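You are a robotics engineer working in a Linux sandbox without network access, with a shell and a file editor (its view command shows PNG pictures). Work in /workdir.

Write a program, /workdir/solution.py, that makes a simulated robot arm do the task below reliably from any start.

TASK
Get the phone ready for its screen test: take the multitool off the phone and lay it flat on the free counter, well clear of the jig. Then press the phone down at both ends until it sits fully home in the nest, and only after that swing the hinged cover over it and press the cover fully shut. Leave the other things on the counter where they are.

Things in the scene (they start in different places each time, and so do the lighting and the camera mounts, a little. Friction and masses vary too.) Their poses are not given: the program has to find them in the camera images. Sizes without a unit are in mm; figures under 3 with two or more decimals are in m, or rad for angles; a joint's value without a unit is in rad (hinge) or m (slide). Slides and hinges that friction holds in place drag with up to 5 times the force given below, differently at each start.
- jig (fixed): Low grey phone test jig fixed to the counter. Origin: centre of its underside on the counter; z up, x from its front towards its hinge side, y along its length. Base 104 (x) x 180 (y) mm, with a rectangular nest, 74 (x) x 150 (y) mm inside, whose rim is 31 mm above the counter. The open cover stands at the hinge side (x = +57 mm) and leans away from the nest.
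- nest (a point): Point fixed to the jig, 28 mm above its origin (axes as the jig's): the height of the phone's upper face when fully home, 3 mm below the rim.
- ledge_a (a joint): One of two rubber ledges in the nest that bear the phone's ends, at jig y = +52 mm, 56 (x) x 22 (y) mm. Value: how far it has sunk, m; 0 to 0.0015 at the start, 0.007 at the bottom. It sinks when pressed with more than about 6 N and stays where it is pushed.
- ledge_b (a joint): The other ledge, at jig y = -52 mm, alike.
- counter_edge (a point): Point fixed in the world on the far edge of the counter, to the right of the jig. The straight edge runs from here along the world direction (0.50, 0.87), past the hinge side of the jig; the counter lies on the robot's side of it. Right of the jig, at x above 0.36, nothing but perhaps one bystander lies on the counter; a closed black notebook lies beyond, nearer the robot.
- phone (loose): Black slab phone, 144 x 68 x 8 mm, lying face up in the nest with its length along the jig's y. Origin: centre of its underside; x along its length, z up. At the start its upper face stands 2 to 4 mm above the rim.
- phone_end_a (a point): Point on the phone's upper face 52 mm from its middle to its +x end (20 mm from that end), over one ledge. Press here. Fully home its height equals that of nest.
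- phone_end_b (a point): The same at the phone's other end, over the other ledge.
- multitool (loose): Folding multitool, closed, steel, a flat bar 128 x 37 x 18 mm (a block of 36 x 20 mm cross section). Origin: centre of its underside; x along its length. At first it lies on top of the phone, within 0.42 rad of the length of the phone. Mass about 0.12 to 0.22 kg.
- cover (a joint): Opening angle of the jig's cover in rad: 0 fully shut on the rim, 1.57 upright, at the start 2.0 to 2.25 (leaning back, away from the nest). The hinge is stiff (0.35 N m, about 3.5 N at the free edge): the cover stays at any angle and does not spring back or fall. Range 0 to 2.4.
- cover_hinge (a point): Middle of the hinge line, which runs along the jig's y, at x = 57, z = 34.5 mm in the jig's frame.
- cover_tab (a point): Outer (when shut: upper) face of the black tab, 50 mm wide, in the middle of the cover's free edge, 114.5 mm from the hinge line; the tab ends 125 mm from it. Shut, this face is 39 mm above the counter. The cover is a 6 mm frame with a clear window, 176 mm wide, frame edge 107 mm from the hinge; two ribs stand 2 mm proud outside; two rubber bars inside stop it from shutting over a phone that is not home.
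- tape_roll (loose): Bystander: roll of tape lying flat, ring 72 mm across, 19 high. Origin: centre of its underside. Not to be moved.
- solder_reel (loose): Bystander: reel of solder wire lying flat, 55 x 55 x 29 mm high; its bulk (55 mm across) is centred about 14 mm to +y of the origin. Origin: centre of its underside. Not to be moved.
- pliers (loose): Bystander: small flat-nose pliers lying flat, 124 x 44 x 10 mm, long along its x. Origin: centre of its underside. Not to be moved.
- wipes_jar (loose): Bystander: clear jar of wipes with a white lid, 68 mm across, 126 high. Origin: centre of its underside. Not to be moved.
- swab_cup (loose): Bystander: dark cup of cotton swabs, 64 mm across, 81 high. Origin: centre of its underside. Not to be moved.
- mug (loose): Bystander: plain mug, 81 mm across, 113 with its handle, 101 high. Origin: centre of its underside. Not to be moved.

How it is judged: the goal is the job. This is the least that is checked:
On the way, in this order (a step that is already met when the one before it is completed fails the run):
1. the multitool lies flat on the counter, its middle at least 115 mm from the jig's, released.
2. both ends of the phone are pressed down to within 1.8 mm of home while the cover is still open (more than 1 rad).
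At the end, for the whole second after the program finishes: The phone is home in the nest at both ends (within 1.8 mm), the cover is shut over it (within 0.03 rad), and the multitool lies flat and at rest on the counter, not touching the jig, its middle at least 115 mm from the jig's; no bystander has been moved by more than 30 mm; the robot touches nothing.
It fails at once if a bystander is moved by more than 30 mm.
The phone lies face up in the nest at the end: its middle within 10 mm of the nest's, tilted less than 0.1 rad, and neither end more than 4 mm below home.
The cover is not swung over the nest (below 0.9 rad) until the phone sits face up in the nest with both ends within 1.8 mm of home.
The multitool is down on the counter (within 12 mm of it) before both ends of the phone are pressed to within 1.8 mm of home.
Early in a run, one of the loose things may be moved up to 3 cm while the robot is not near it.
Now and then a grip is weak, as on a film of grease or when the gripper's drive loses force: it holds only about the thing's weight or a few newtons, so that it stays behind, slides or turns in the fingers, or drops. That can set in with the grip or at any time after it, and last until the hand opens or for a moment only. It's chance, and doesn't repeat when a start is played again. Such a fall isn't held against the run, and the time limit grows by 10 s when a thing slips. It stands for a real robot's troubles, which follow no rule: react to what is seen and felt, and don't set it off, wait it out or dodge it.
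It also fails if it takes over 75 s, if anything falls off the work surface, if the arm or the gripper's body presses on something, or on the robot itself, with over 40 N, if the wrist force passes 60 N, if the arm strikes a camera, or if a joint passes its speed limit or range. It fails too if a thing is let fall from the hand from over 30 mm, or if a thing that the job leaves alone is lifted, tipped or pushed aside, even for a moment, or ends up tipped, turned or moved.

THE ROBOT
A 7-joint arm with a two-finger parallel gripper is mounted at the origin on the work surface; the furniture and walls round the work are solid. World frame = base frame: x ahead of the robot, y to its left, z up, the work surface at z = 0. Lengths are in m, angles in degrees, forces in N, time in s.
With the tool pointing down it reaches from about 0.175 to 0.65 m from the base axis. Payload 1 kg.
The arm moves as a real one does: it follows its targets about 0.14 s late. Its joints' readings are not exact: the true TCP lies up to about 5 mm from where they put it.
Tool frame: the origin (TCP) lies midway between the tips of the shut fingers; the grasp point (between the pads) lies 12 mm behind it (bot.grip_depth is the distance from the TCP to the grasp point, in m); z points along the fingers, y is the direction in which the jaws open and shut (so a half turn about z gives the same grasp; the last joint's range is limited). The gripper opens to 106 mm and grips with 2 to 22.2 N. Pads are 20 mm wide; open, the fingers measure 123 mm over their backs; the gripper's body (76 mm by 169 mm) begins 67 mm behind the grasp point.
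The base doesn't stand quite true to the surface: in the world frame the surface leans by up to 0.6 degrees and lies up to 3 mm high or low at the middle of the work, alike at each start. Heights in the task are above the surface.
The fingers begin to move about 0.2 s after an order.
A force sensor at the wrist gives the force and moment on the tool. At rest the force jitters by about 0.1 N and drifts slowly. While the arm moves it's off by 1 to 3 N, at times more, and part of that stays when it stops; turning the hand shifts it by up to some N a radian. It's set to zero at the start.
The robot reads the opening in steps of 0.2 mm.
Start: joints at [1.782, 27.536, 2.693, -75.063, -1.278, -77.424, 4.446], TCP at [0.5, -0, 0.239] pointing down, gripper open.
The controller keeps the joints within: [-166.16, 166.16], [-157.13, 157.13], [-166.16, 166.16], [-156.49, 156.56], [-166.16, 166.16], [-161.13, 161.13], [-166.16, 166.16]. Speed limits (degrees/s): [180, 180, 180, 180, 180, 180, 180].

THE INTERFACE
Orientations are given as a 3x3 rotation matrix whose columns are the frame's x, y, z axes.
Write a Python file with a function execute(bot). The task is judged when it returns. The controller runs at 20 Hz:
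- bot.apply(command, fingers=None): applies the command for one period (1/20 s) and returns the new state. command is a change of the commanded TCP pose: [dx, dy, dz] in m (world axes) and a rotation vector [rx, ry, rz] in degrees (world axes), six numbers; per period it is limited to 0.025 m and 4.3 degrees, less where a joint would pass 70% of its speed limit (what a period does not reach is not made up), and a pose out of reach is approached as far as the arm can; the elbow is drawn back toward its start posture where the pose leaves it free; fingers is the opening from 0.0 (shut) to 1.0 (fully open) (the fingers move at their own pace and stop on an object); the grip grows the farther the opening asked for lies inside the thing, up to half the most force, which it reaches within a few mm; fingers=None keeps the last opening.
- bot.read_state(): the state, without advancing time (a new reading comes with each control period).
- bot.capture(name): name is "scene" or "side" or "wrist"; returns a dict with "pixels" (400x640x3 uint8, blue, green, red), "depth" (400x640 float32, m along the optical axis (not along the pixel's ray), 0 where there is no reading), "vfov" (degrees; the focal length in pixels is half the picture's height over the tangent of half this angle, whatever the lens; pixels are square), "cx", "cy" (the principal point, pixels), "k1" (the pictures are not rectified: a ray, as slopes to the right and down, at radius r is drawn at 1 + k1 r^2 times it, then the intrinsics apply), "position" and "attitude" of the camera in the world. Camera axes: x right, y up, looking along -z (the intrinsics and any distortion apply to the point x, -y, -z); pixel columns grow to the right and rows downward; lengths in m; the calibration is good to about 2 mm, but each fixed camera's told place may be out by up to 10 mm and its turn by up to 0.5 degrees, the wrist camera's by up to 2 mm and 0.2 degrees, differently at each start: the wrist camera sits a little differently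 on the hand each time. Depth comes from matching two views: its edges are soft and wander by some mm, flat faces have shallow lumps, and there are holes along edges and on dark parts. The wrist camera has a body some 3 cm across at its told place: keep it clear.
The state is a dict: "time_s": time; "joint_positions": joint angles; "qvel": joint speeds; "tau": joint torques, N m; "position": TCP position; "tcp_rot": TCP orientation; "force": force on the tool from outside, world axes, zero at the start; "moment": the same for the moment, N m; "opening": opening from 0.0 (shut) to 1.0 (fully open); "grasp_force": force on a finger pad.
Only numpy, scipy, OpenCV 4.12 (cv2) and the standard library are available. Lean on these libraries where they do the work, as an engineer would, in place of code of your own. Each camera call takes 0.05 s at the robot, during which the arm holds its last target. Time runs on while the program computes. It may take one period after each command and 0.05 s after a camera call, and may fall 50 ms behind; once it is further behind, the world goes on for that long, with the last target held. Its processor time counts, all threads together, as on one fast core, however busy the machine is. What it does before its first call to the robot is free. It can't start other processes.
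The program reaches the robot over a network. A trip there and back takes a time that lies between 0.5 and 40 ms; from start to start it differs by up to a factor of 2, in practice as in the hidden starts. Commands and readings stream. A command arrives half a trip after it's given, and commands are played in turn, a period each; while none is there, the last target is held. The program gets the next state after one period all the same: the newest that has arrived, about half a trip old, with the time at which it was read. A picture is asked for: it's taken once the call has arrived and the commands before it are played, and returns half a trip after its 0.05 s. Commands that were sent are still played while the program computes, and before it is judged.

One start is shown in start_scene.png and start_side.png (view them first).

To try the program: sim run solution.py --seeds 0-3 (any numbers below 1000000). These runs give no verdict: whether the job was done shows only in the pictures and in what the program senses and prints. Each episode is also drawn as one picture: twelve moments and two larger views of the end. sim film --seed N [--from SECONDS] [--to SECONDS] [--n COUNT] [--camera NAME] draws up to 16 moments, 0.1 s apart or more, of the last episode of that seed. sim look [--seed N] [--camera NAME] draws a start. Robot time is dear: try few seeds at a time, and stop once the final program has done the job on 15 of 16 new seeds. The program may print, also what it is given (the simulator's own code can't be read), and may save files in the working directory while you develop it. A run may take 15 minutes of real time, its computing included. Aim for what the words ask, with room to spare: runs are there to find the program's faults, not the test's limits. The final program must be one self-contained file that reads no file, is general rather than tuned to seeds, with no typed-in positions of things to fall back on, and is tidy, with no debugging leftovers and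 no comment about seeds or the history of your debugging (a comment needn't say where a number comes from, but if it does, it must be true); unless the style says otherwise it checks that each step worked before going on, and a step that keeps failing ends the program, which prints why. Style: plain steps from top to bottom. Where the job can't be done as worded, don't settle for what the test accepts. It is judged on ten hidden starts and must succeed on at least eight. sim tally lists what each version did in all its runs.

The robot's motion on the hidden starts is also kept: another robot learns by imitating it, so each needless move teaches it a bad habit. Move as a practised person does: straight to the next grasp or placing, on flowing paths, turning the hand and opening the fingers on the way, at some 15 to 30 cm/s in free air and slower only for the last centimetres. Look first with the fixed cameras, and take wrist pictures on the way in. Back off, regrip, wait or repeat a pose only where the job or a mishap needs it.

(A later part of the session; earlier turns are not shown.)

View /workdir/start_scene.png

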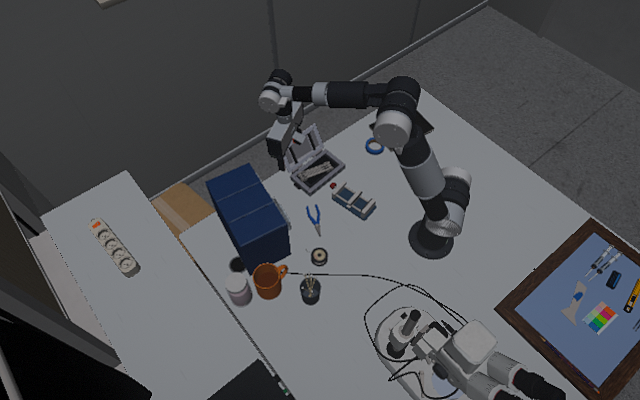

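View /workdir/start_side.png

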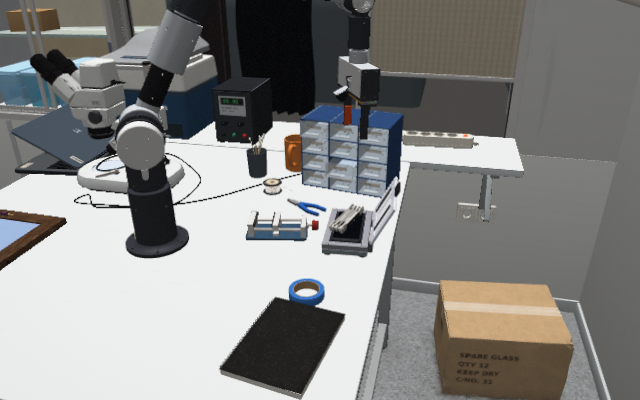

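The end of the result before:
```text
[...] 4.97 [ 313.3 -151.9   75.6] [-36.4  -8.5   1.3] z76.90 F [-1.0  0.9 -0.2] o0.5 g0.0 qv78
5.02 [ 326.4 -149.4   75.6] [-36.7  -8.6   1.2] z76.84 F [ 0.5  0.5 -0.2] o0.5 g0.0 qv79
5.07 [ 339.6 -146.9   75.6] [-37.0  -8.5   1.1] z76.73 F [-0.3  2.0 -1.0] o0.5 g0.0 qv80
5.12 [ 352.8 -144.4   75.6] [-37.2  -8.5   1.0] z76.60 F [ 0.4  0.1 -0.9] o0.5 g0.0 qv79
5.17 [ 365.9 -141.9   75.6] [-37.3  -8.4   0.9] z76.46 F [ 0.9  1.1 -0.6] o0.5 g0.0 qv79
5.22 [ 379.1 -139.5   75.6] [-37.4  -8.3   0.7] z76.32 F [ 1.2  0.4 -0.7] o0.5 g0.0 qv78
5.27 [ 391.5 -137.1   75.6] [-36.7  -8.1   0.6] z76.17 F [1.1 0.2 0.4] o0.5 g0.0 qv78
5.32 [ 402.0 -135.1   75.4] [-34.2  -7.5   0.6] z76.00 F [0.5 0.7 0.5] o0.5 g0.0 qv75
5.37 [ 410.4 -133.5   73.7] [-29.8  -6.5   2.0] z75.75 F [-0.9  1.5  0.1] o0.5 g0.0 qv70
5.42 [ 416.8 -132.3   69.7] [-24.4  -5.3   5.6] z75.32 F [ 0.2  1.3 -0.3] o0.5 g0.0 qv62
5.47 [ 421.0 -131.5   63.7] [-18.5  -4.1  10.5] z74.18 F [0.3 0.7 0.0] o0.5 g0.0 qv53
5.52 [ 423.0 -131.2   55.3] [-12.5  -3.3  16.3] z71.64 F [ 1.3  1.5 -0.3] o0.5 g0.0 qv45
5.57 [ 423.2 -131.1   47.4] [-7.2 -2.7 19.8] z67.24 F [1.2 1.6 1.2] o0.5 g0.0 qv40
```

```bash
cd /workdir; cat > mont.py <<'E'
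import sys,glob,cv2,numpy as np,os
ims=[]
for s in range(int(sys.argv[1]),int(sys.argv[2])+1):
    f=max(glob.glob('pics/film_*_%d.png'%s),key=os.path.getmtime); im=cv2.imread(f)[675:]
    im=np.hstack([im[:,:600],im[100:,760:1060].repeat(1,0) if 0 else cv2.resize(im[150:450,760:1060],(450,im.shape[0]))]); cv2.putText(im,str(s),(10,50),0,1,(0,0,255),2); ims.append(im)
cv2.imwrite('a.png',np.vstack([np.hstack(ims[i:i+2]) for i in range(0,len(ims),2)]))
E
sim run solution.py --seeds 100-107 | grep -v drawn; python3 mont.py 100 107
```

View /workdir/a.png

```text
seed 100: ran (16.85 s)
  peaks (forces smoothed over 0.04 s; joint_speed as a share of its limit): {'wrist_N': 29.93, 'joint_speed': 0.47}
  printed:
    The multitool lies flat on the counter, 0.25 m from the jig.
    The phone is home at both ends.
    The cover is shut.
seed 101: ran (15.98 s)
  peaks (forces smoothed over 0.04 s; joint_speed as a share of its limit): {'wrist_N': 30.42, 'joint_speed': 0.46}
  printed:
    The multitool lies flat on the counter, 0.22 m from the jig.
    The phone is home at both ends.
    The cover is shut.
seed 102: ran (16.05 s)
  peaks (forces smoothed over 0.04 s; joint_speed as a share of its limit): {'wrist_N': 31.44, 'joint_speed': 0.45}
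  printed:
    The multitool lies flat on the counter, 0.24 m from the jig.
    The phone is home at both ends.
    The cover is shut.
seed 103: ran (16.06 s)
  peaks (forces smoothed over 0.04 s; joint_speed as a share of its limit): {'wrist_N': 31.2, 'joint_speed': 0.47}
  printed:
    The multitool lies flat on the counter, 0.24 m from the jig.
    The phone is home at both ends.
    The cover is shut.
seed 104: ran (16.04 s)
  peaks (forces smoothed over 0.04 s; joint_speed as a share of its limit): {'wrist_N': 29.97, 'joint_speed': 0.46}
  printed:
    The multitool lies flat on the counter, 0.22 m from the jig.
    The phone is home at both ends.
    The cover is shut.
seed 105: ran (15.89 s)
  peaks (forces smoothed over 0.04 s; joint_speed as a share of its limit): {'wrist_N': 26.11, 'joint_speed': 0.5}
  printed:
    The multitool lies flat on the counter, 0.20 m from the jig.
    The phone is home at both ends.
    The cover is shut.
seed 106: ran (16.79 s)
  peaks (forces smoothed over 0.04 s; joint_speed as a share of its limit): {'wrist_N': 29.13, 'joint_speed': 0.4}
  printed:
    The multitool lies flat on the counter, 0.22 m from the jig.
    The phone is home at both ends.
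    The cover is shut.
seed 107: ran (15.7 s)
  peaks (forces smoothed over 0.04 s; joint_speed as a share of its limit): {'wrist_N': 31.38, 'joint_speed': 0.48}
  printed:
    The multitool lies flat on the counter, 0.22 m from the jig.
    The phone is home at both ends.
    The cover is shut.
8 run
```

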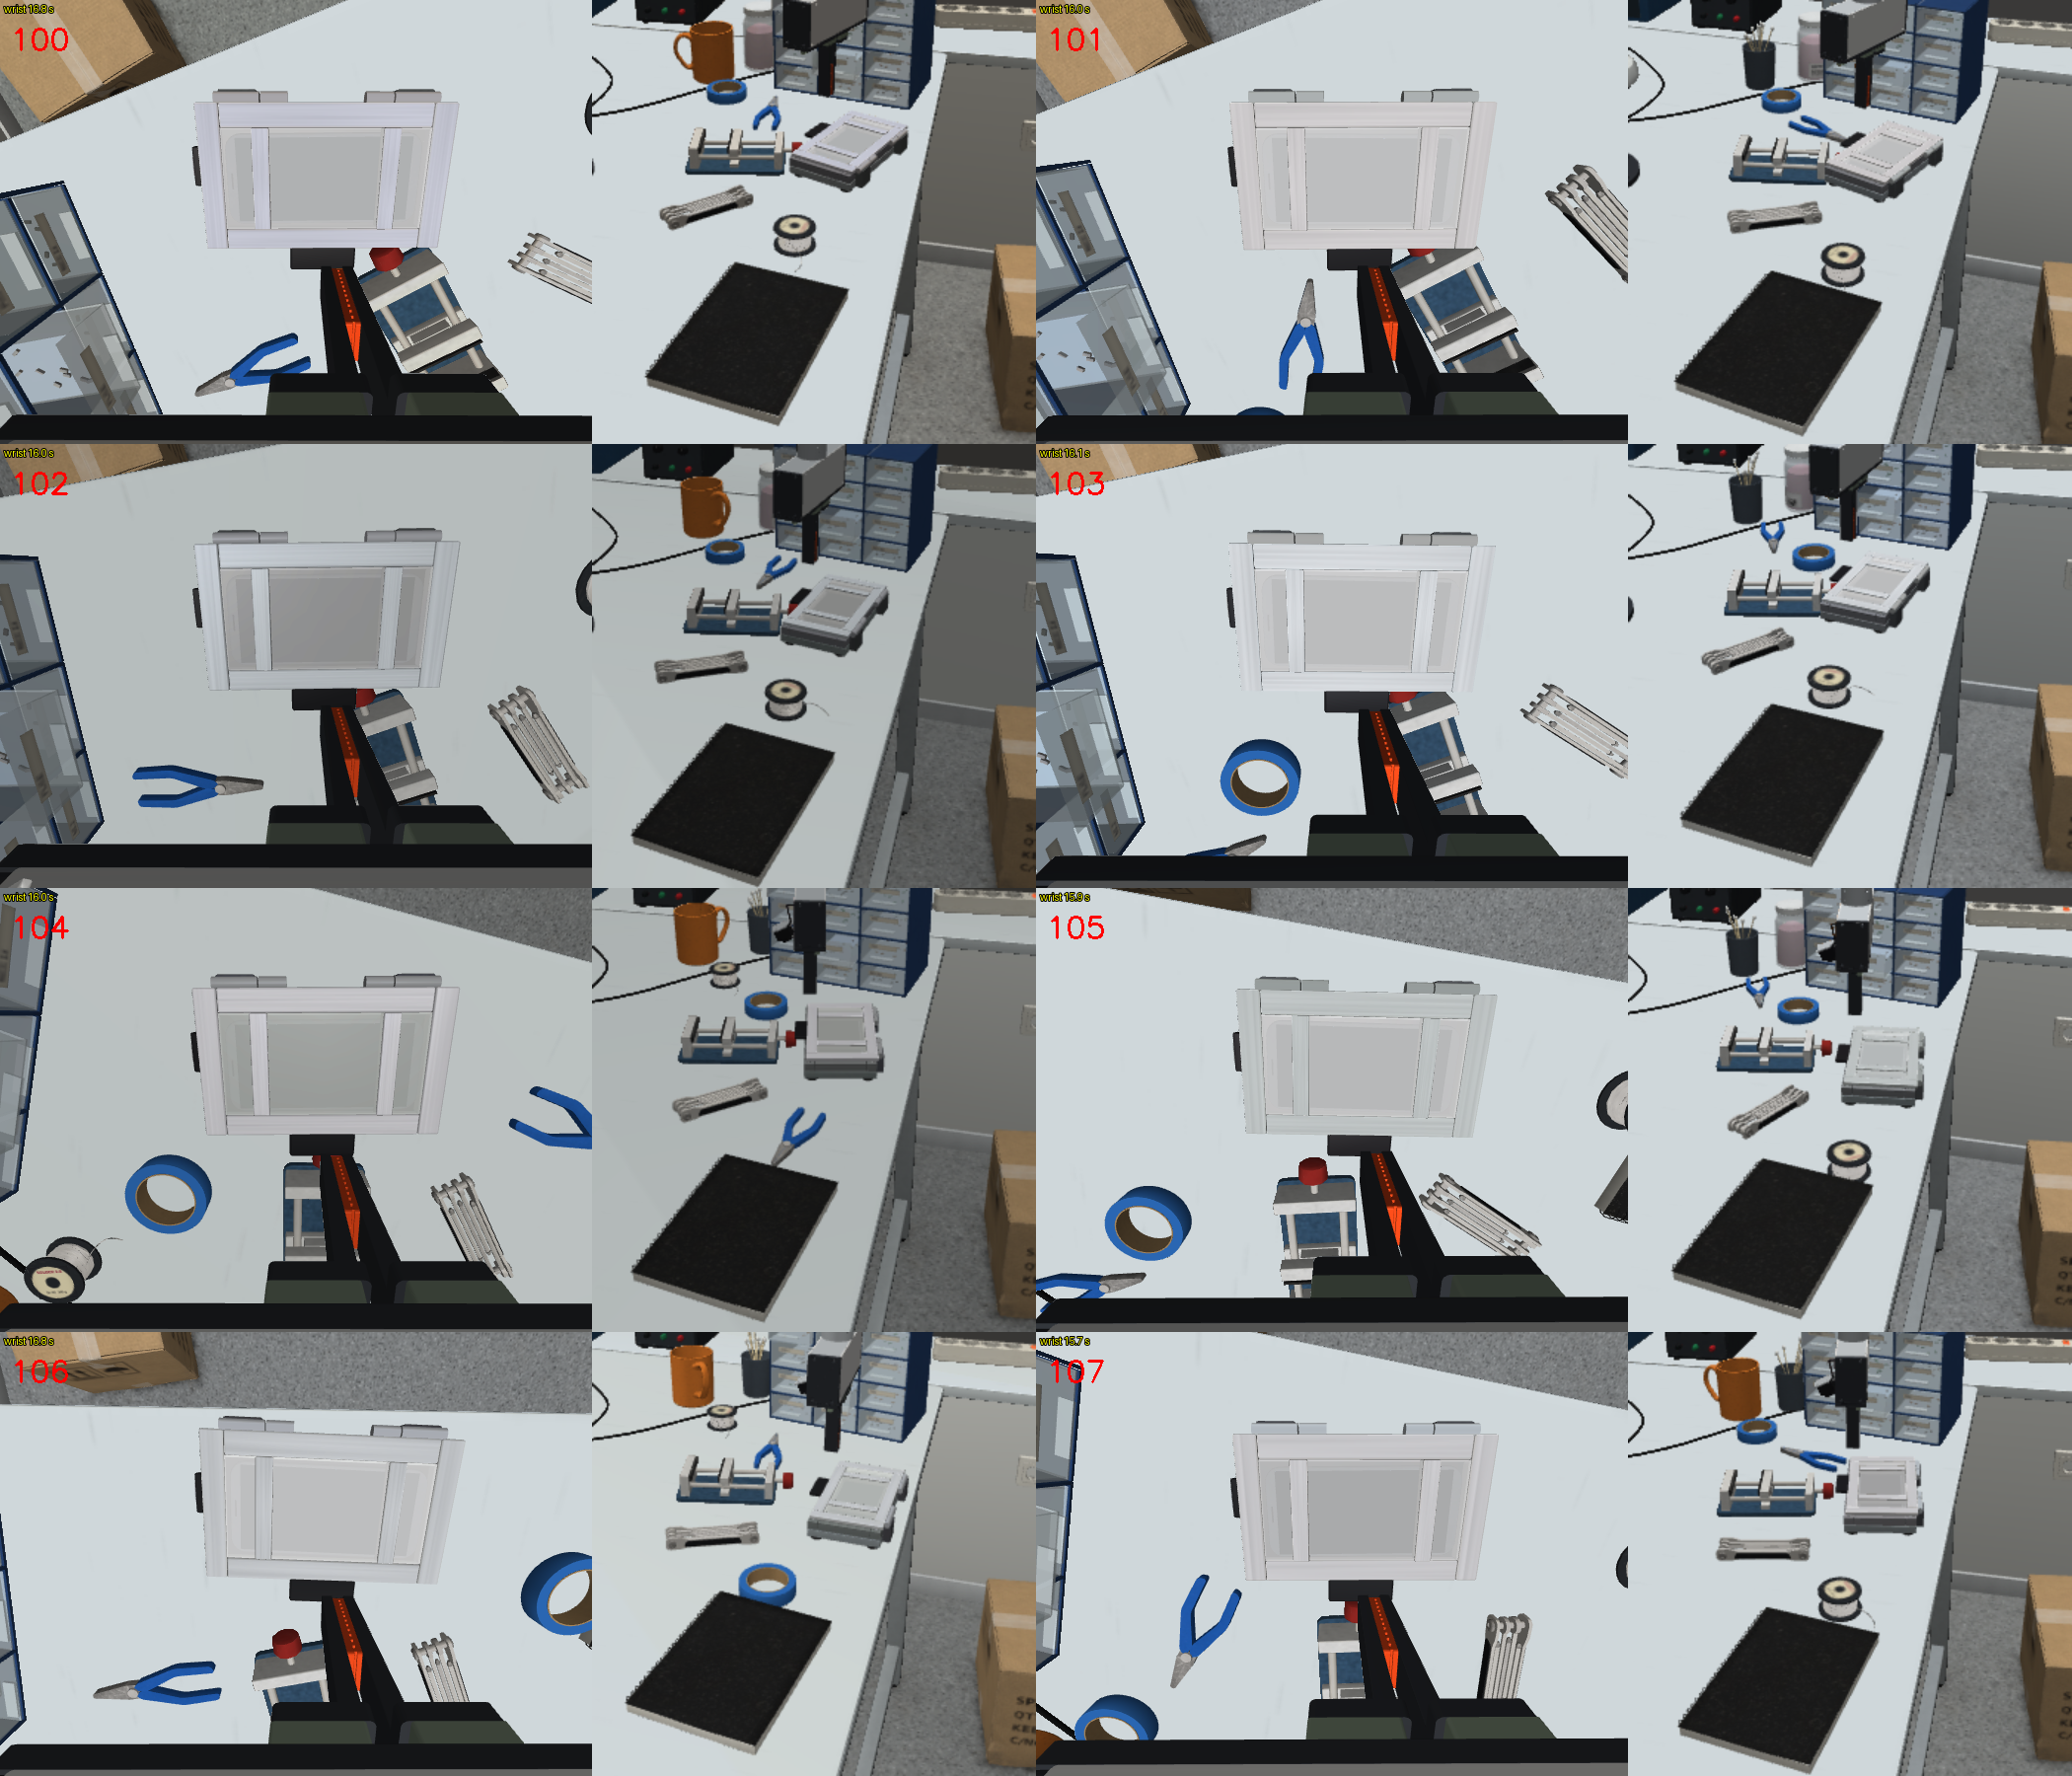

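```bash
cd /workdir; sim run solution.py --seeds 108-115 | grep -v drawn; python3 mont.py 108 115
```

View /workdir/a.png

```text
seed 108: ran (16.24 s)
  peaks (forces smoothed over 0.04 s; joint_speed as a share of its limit): {'wrist_N': 30.08, 'joint_speed': 0.45}
  printed:
    The multitool lies flat on the counter, 0.21 m from the jig.
    The phone is home at both ends.
    The cover is shut.
seed 109: ran (16.36 s)
  peaks (forces smoothed over 0.04 s; joint_speed as a share of its limit): {'wrist_N': 30.67, 'joint_speed': 0.43}
  printed:
    The multitool lies flat on the counter, 0.24 m from the jig.
    The phone is home at both ends.
    The cover is shut.
seed 110: ran (15.9 s)
  peaks (forces smoothed over 0.04 s; joint_speed as a share of its limit): {'wrist_N': 30.11, 'joint_speed': 0.5}
  printed:
    The multitool lies flat on the counter, 0.21 m from the jig.
    The phone is home at both ends.
    The cover is shut.
seed 111: ran (16.07 s)
  peaks (forces smoothed over 0.04 s; joint_speed as a share of its limit): {'wrist_N': 30.46, 'joint_speed': 0.4}
  printed:
    The multitool lies flat on the counter, 0.20 m from the jig.
    The phone is home at both ends.
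    The cover is shut.
seed 112: ran (16.09 s)
  peaks (forces smoothed over 0.04 s; joint_speed as a share of its limit): {'wrist_N': 29.17, 'joint_speed': 0.5}
  printed:
    The multitool lies flat on the counter, 0.22 m from the jig.
    The phone is home at both ends.
    The cover is shut.
seed 113: ran (15.9 s)
  peaks (forces smoothed over 0.04 s; joint_speed as a share of its limit): {'wrist_N': 29.61, 'joint_speed': 0.51}
  printed:
    The multitool lies flat on the counter, 0.20 m from the jig.
    The phone is home at both ends.
    The cover is shut.
seed 114: ran (16.26 s)
  peaks (forces smoothed over 0.04 s; joint_speed as a share of its limit): {'wrist_N': 30.47, 'joint_speed': 0.38}
  printed:
    The multitool lies flat on the counter, 0.23 m from the jig.
    The phone is home at both ends.
    The cover is shut.
seed 115: ran (16.02 s)
  peaks (forces smoothed over 0.04 s; joint_speed as a share of its limit): {'wrist_N': 30.1, 'joint_speed': 0.47}
  printed:
    The multitool lies flat on the counter, 0.22 m from the jig.
    The phone is home at both ends.
    The cover is shut.
8 run
```

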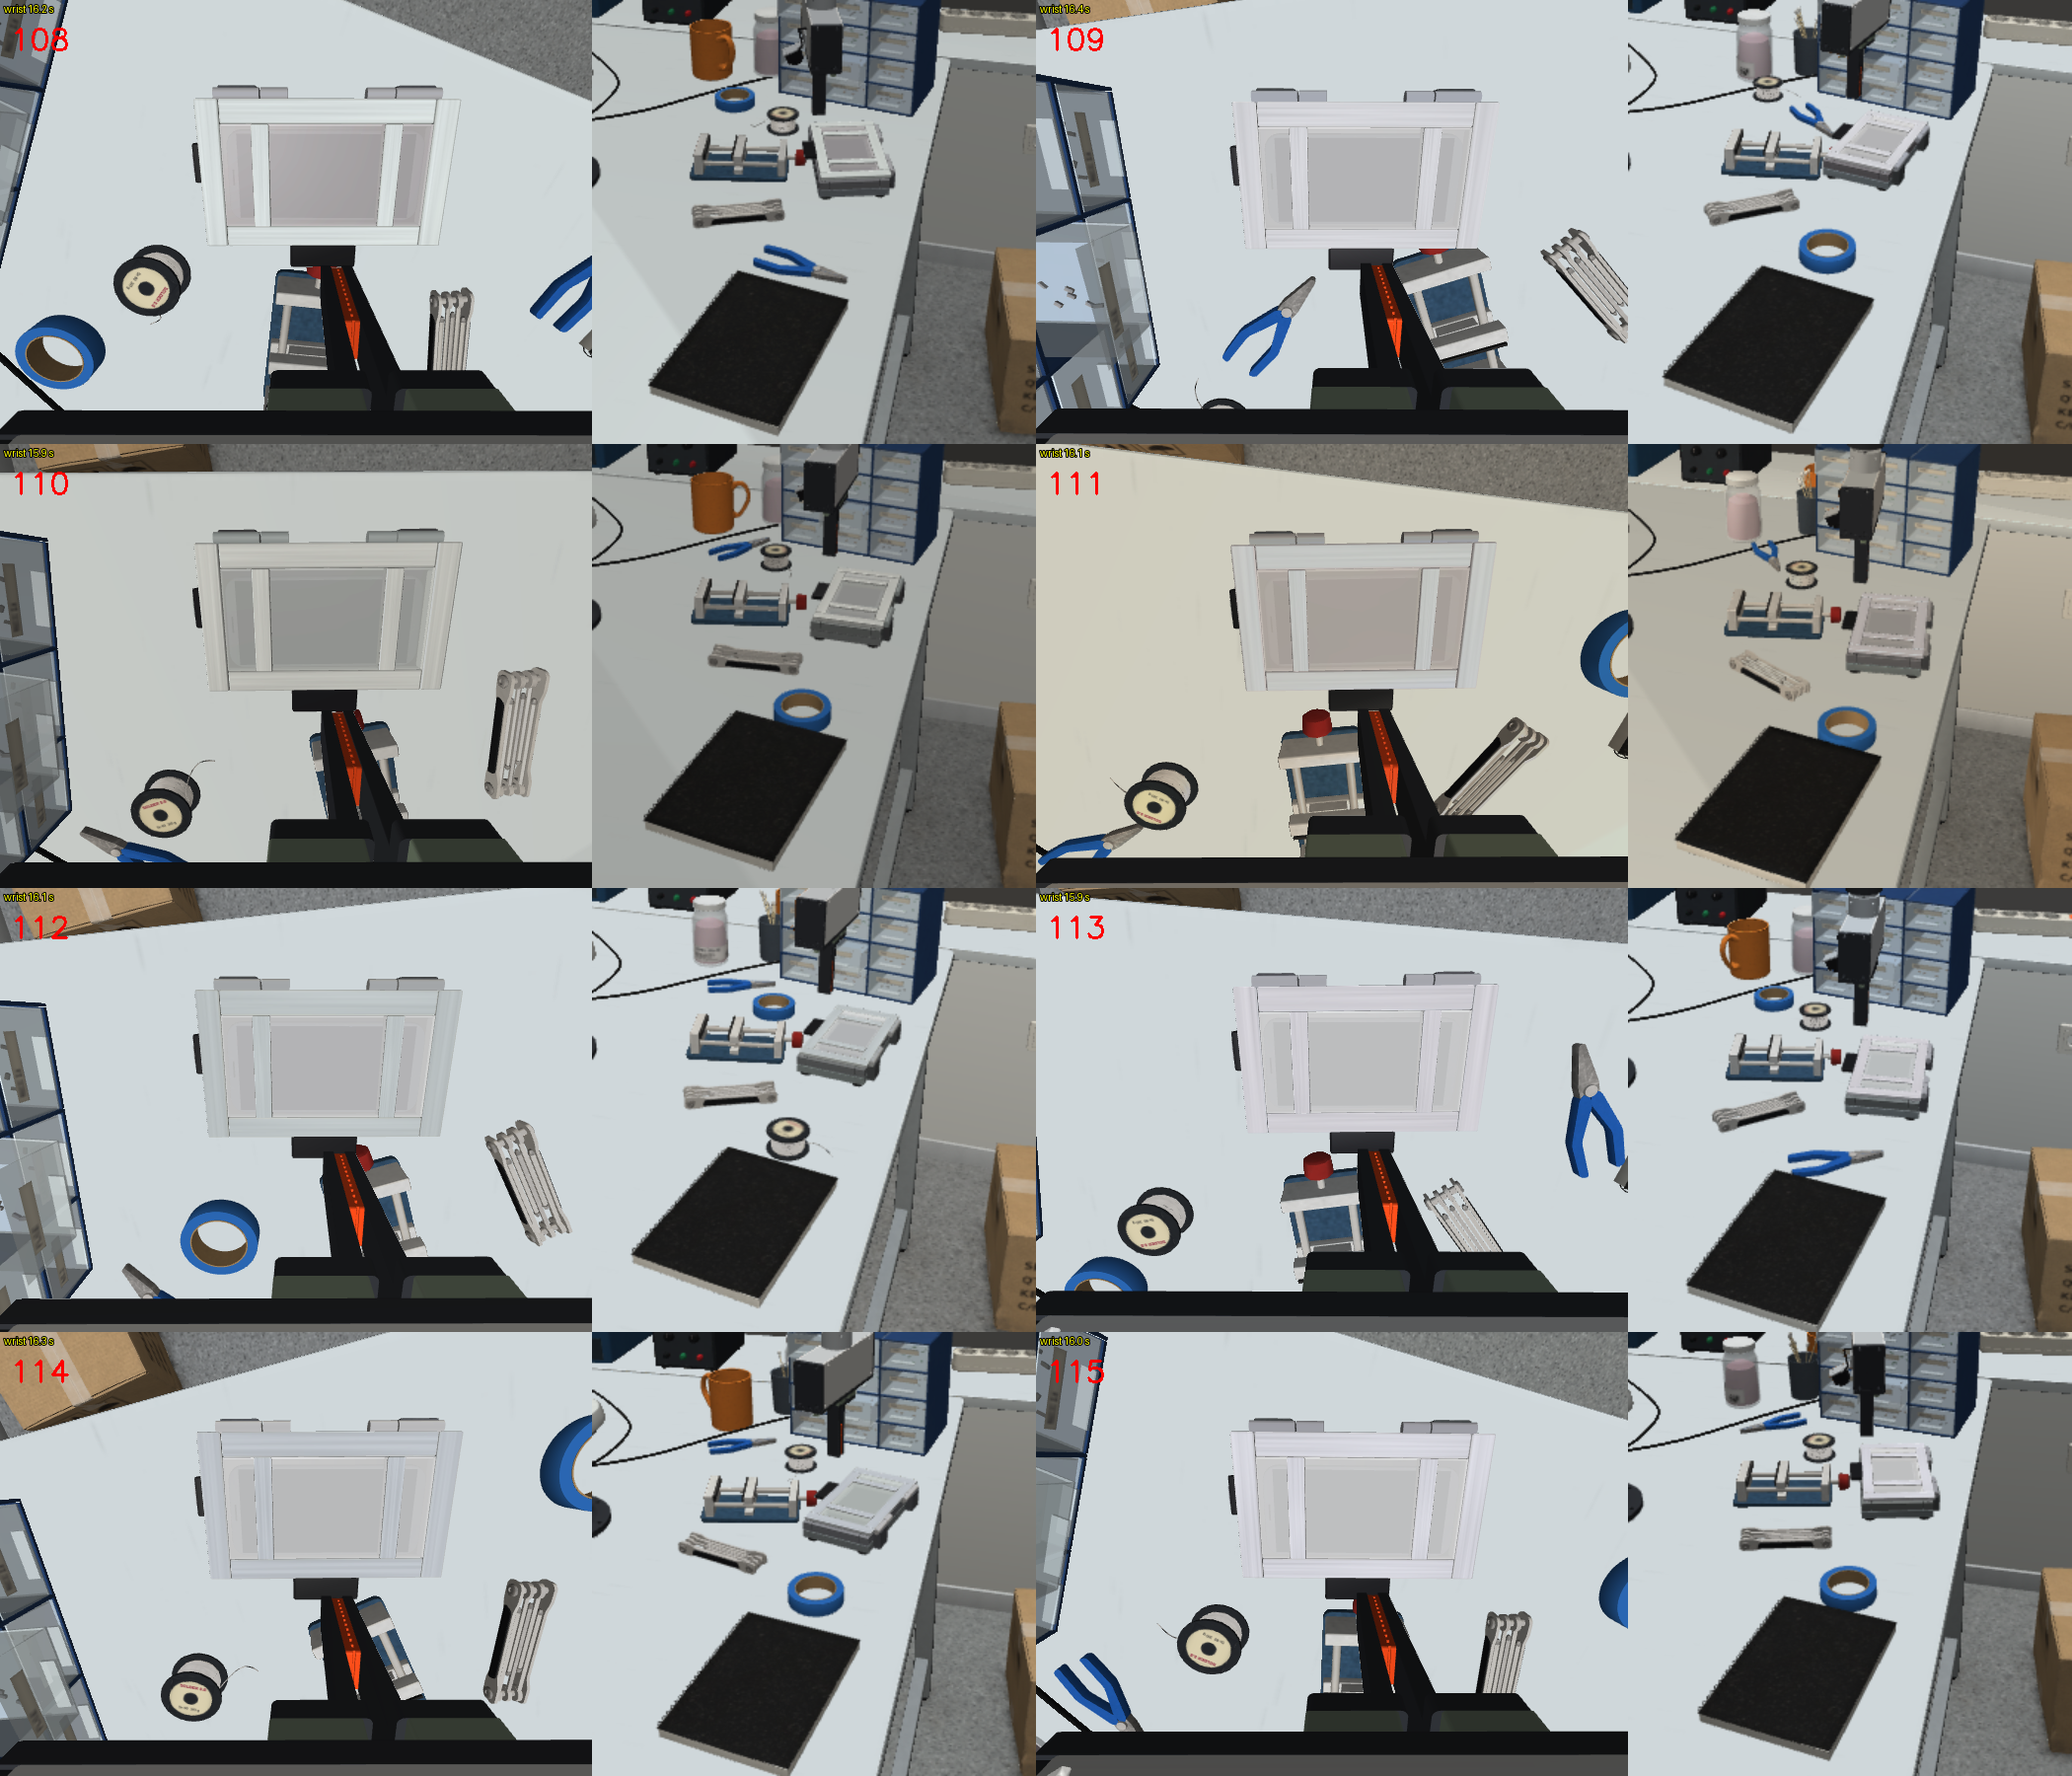

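```bash
cd /workdir; sim tally; rm -rf d __pycache__ a.png probe.py dev.py u.py v.py t.py pv.py lg.py an.py cl.py mont.py go wrap.txt hook.txt hook2.txt; grep -niE "dbg|seed|open\(" solution.py; ls
```

```text
version 1, probe.py: 4 runs, on seeds 0-3; peak wrist force 0 N, highest fall 0 mm, largest shift of a thing to be left alone 0 mm
version 2, dev.py: 1 runs, on seeds 3; peak wrist force 38 N, highest fall 0 mm, largest shift of a thing to be left alone 0 mm
version 3, dev.py: 2 runs, on seeds 0-1; peak wrist force 33 N, highest fall 0 mm, largest shift of a thing to be left alone 0 mm
version 4, dev.py: 6 runs, on seeds 4-9; peak wrist force 31 N, highest fall 0 mm, largest shift of a thing to be left alone 0 mm
version 5, dev.py: 6 runs, on seeds 4-9; peak wrist force 31 N, highest fall 37 mm, largest shift of a thing to be left alone 0 mm
version 6, dev.py: 6 runs, on seeds 4-9; peak wrist force 31 N, highest fall 22 mm, largest shift of a thing to be left alone 0 mm
version 7, dev.py: 1 runs, on seeds 7; peak wrist force 60 N, highest fall 0 mm, largest shift of a thing to be left alone 0 mm
version 8, dev.py: 1 runs, on seeds 7; peak wrist force 29 N, highest fall 0 mm, largest shift of a thing to be left alone 0 mm
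version 9, dev.py: 3 runs, on seeds 4-6; peak wrist force 31 N, highest fall 35 mm, largest shift of a thing to be left alone 0 mm
version 10, solution.py as it stands: 16 runs, on seeds 100-115; peak wrist force 31 N, highest fall 0 mm, largest shift of a thing to be left alone 0 mm
pics
solution.py
start_scene.png
start_side.png
```

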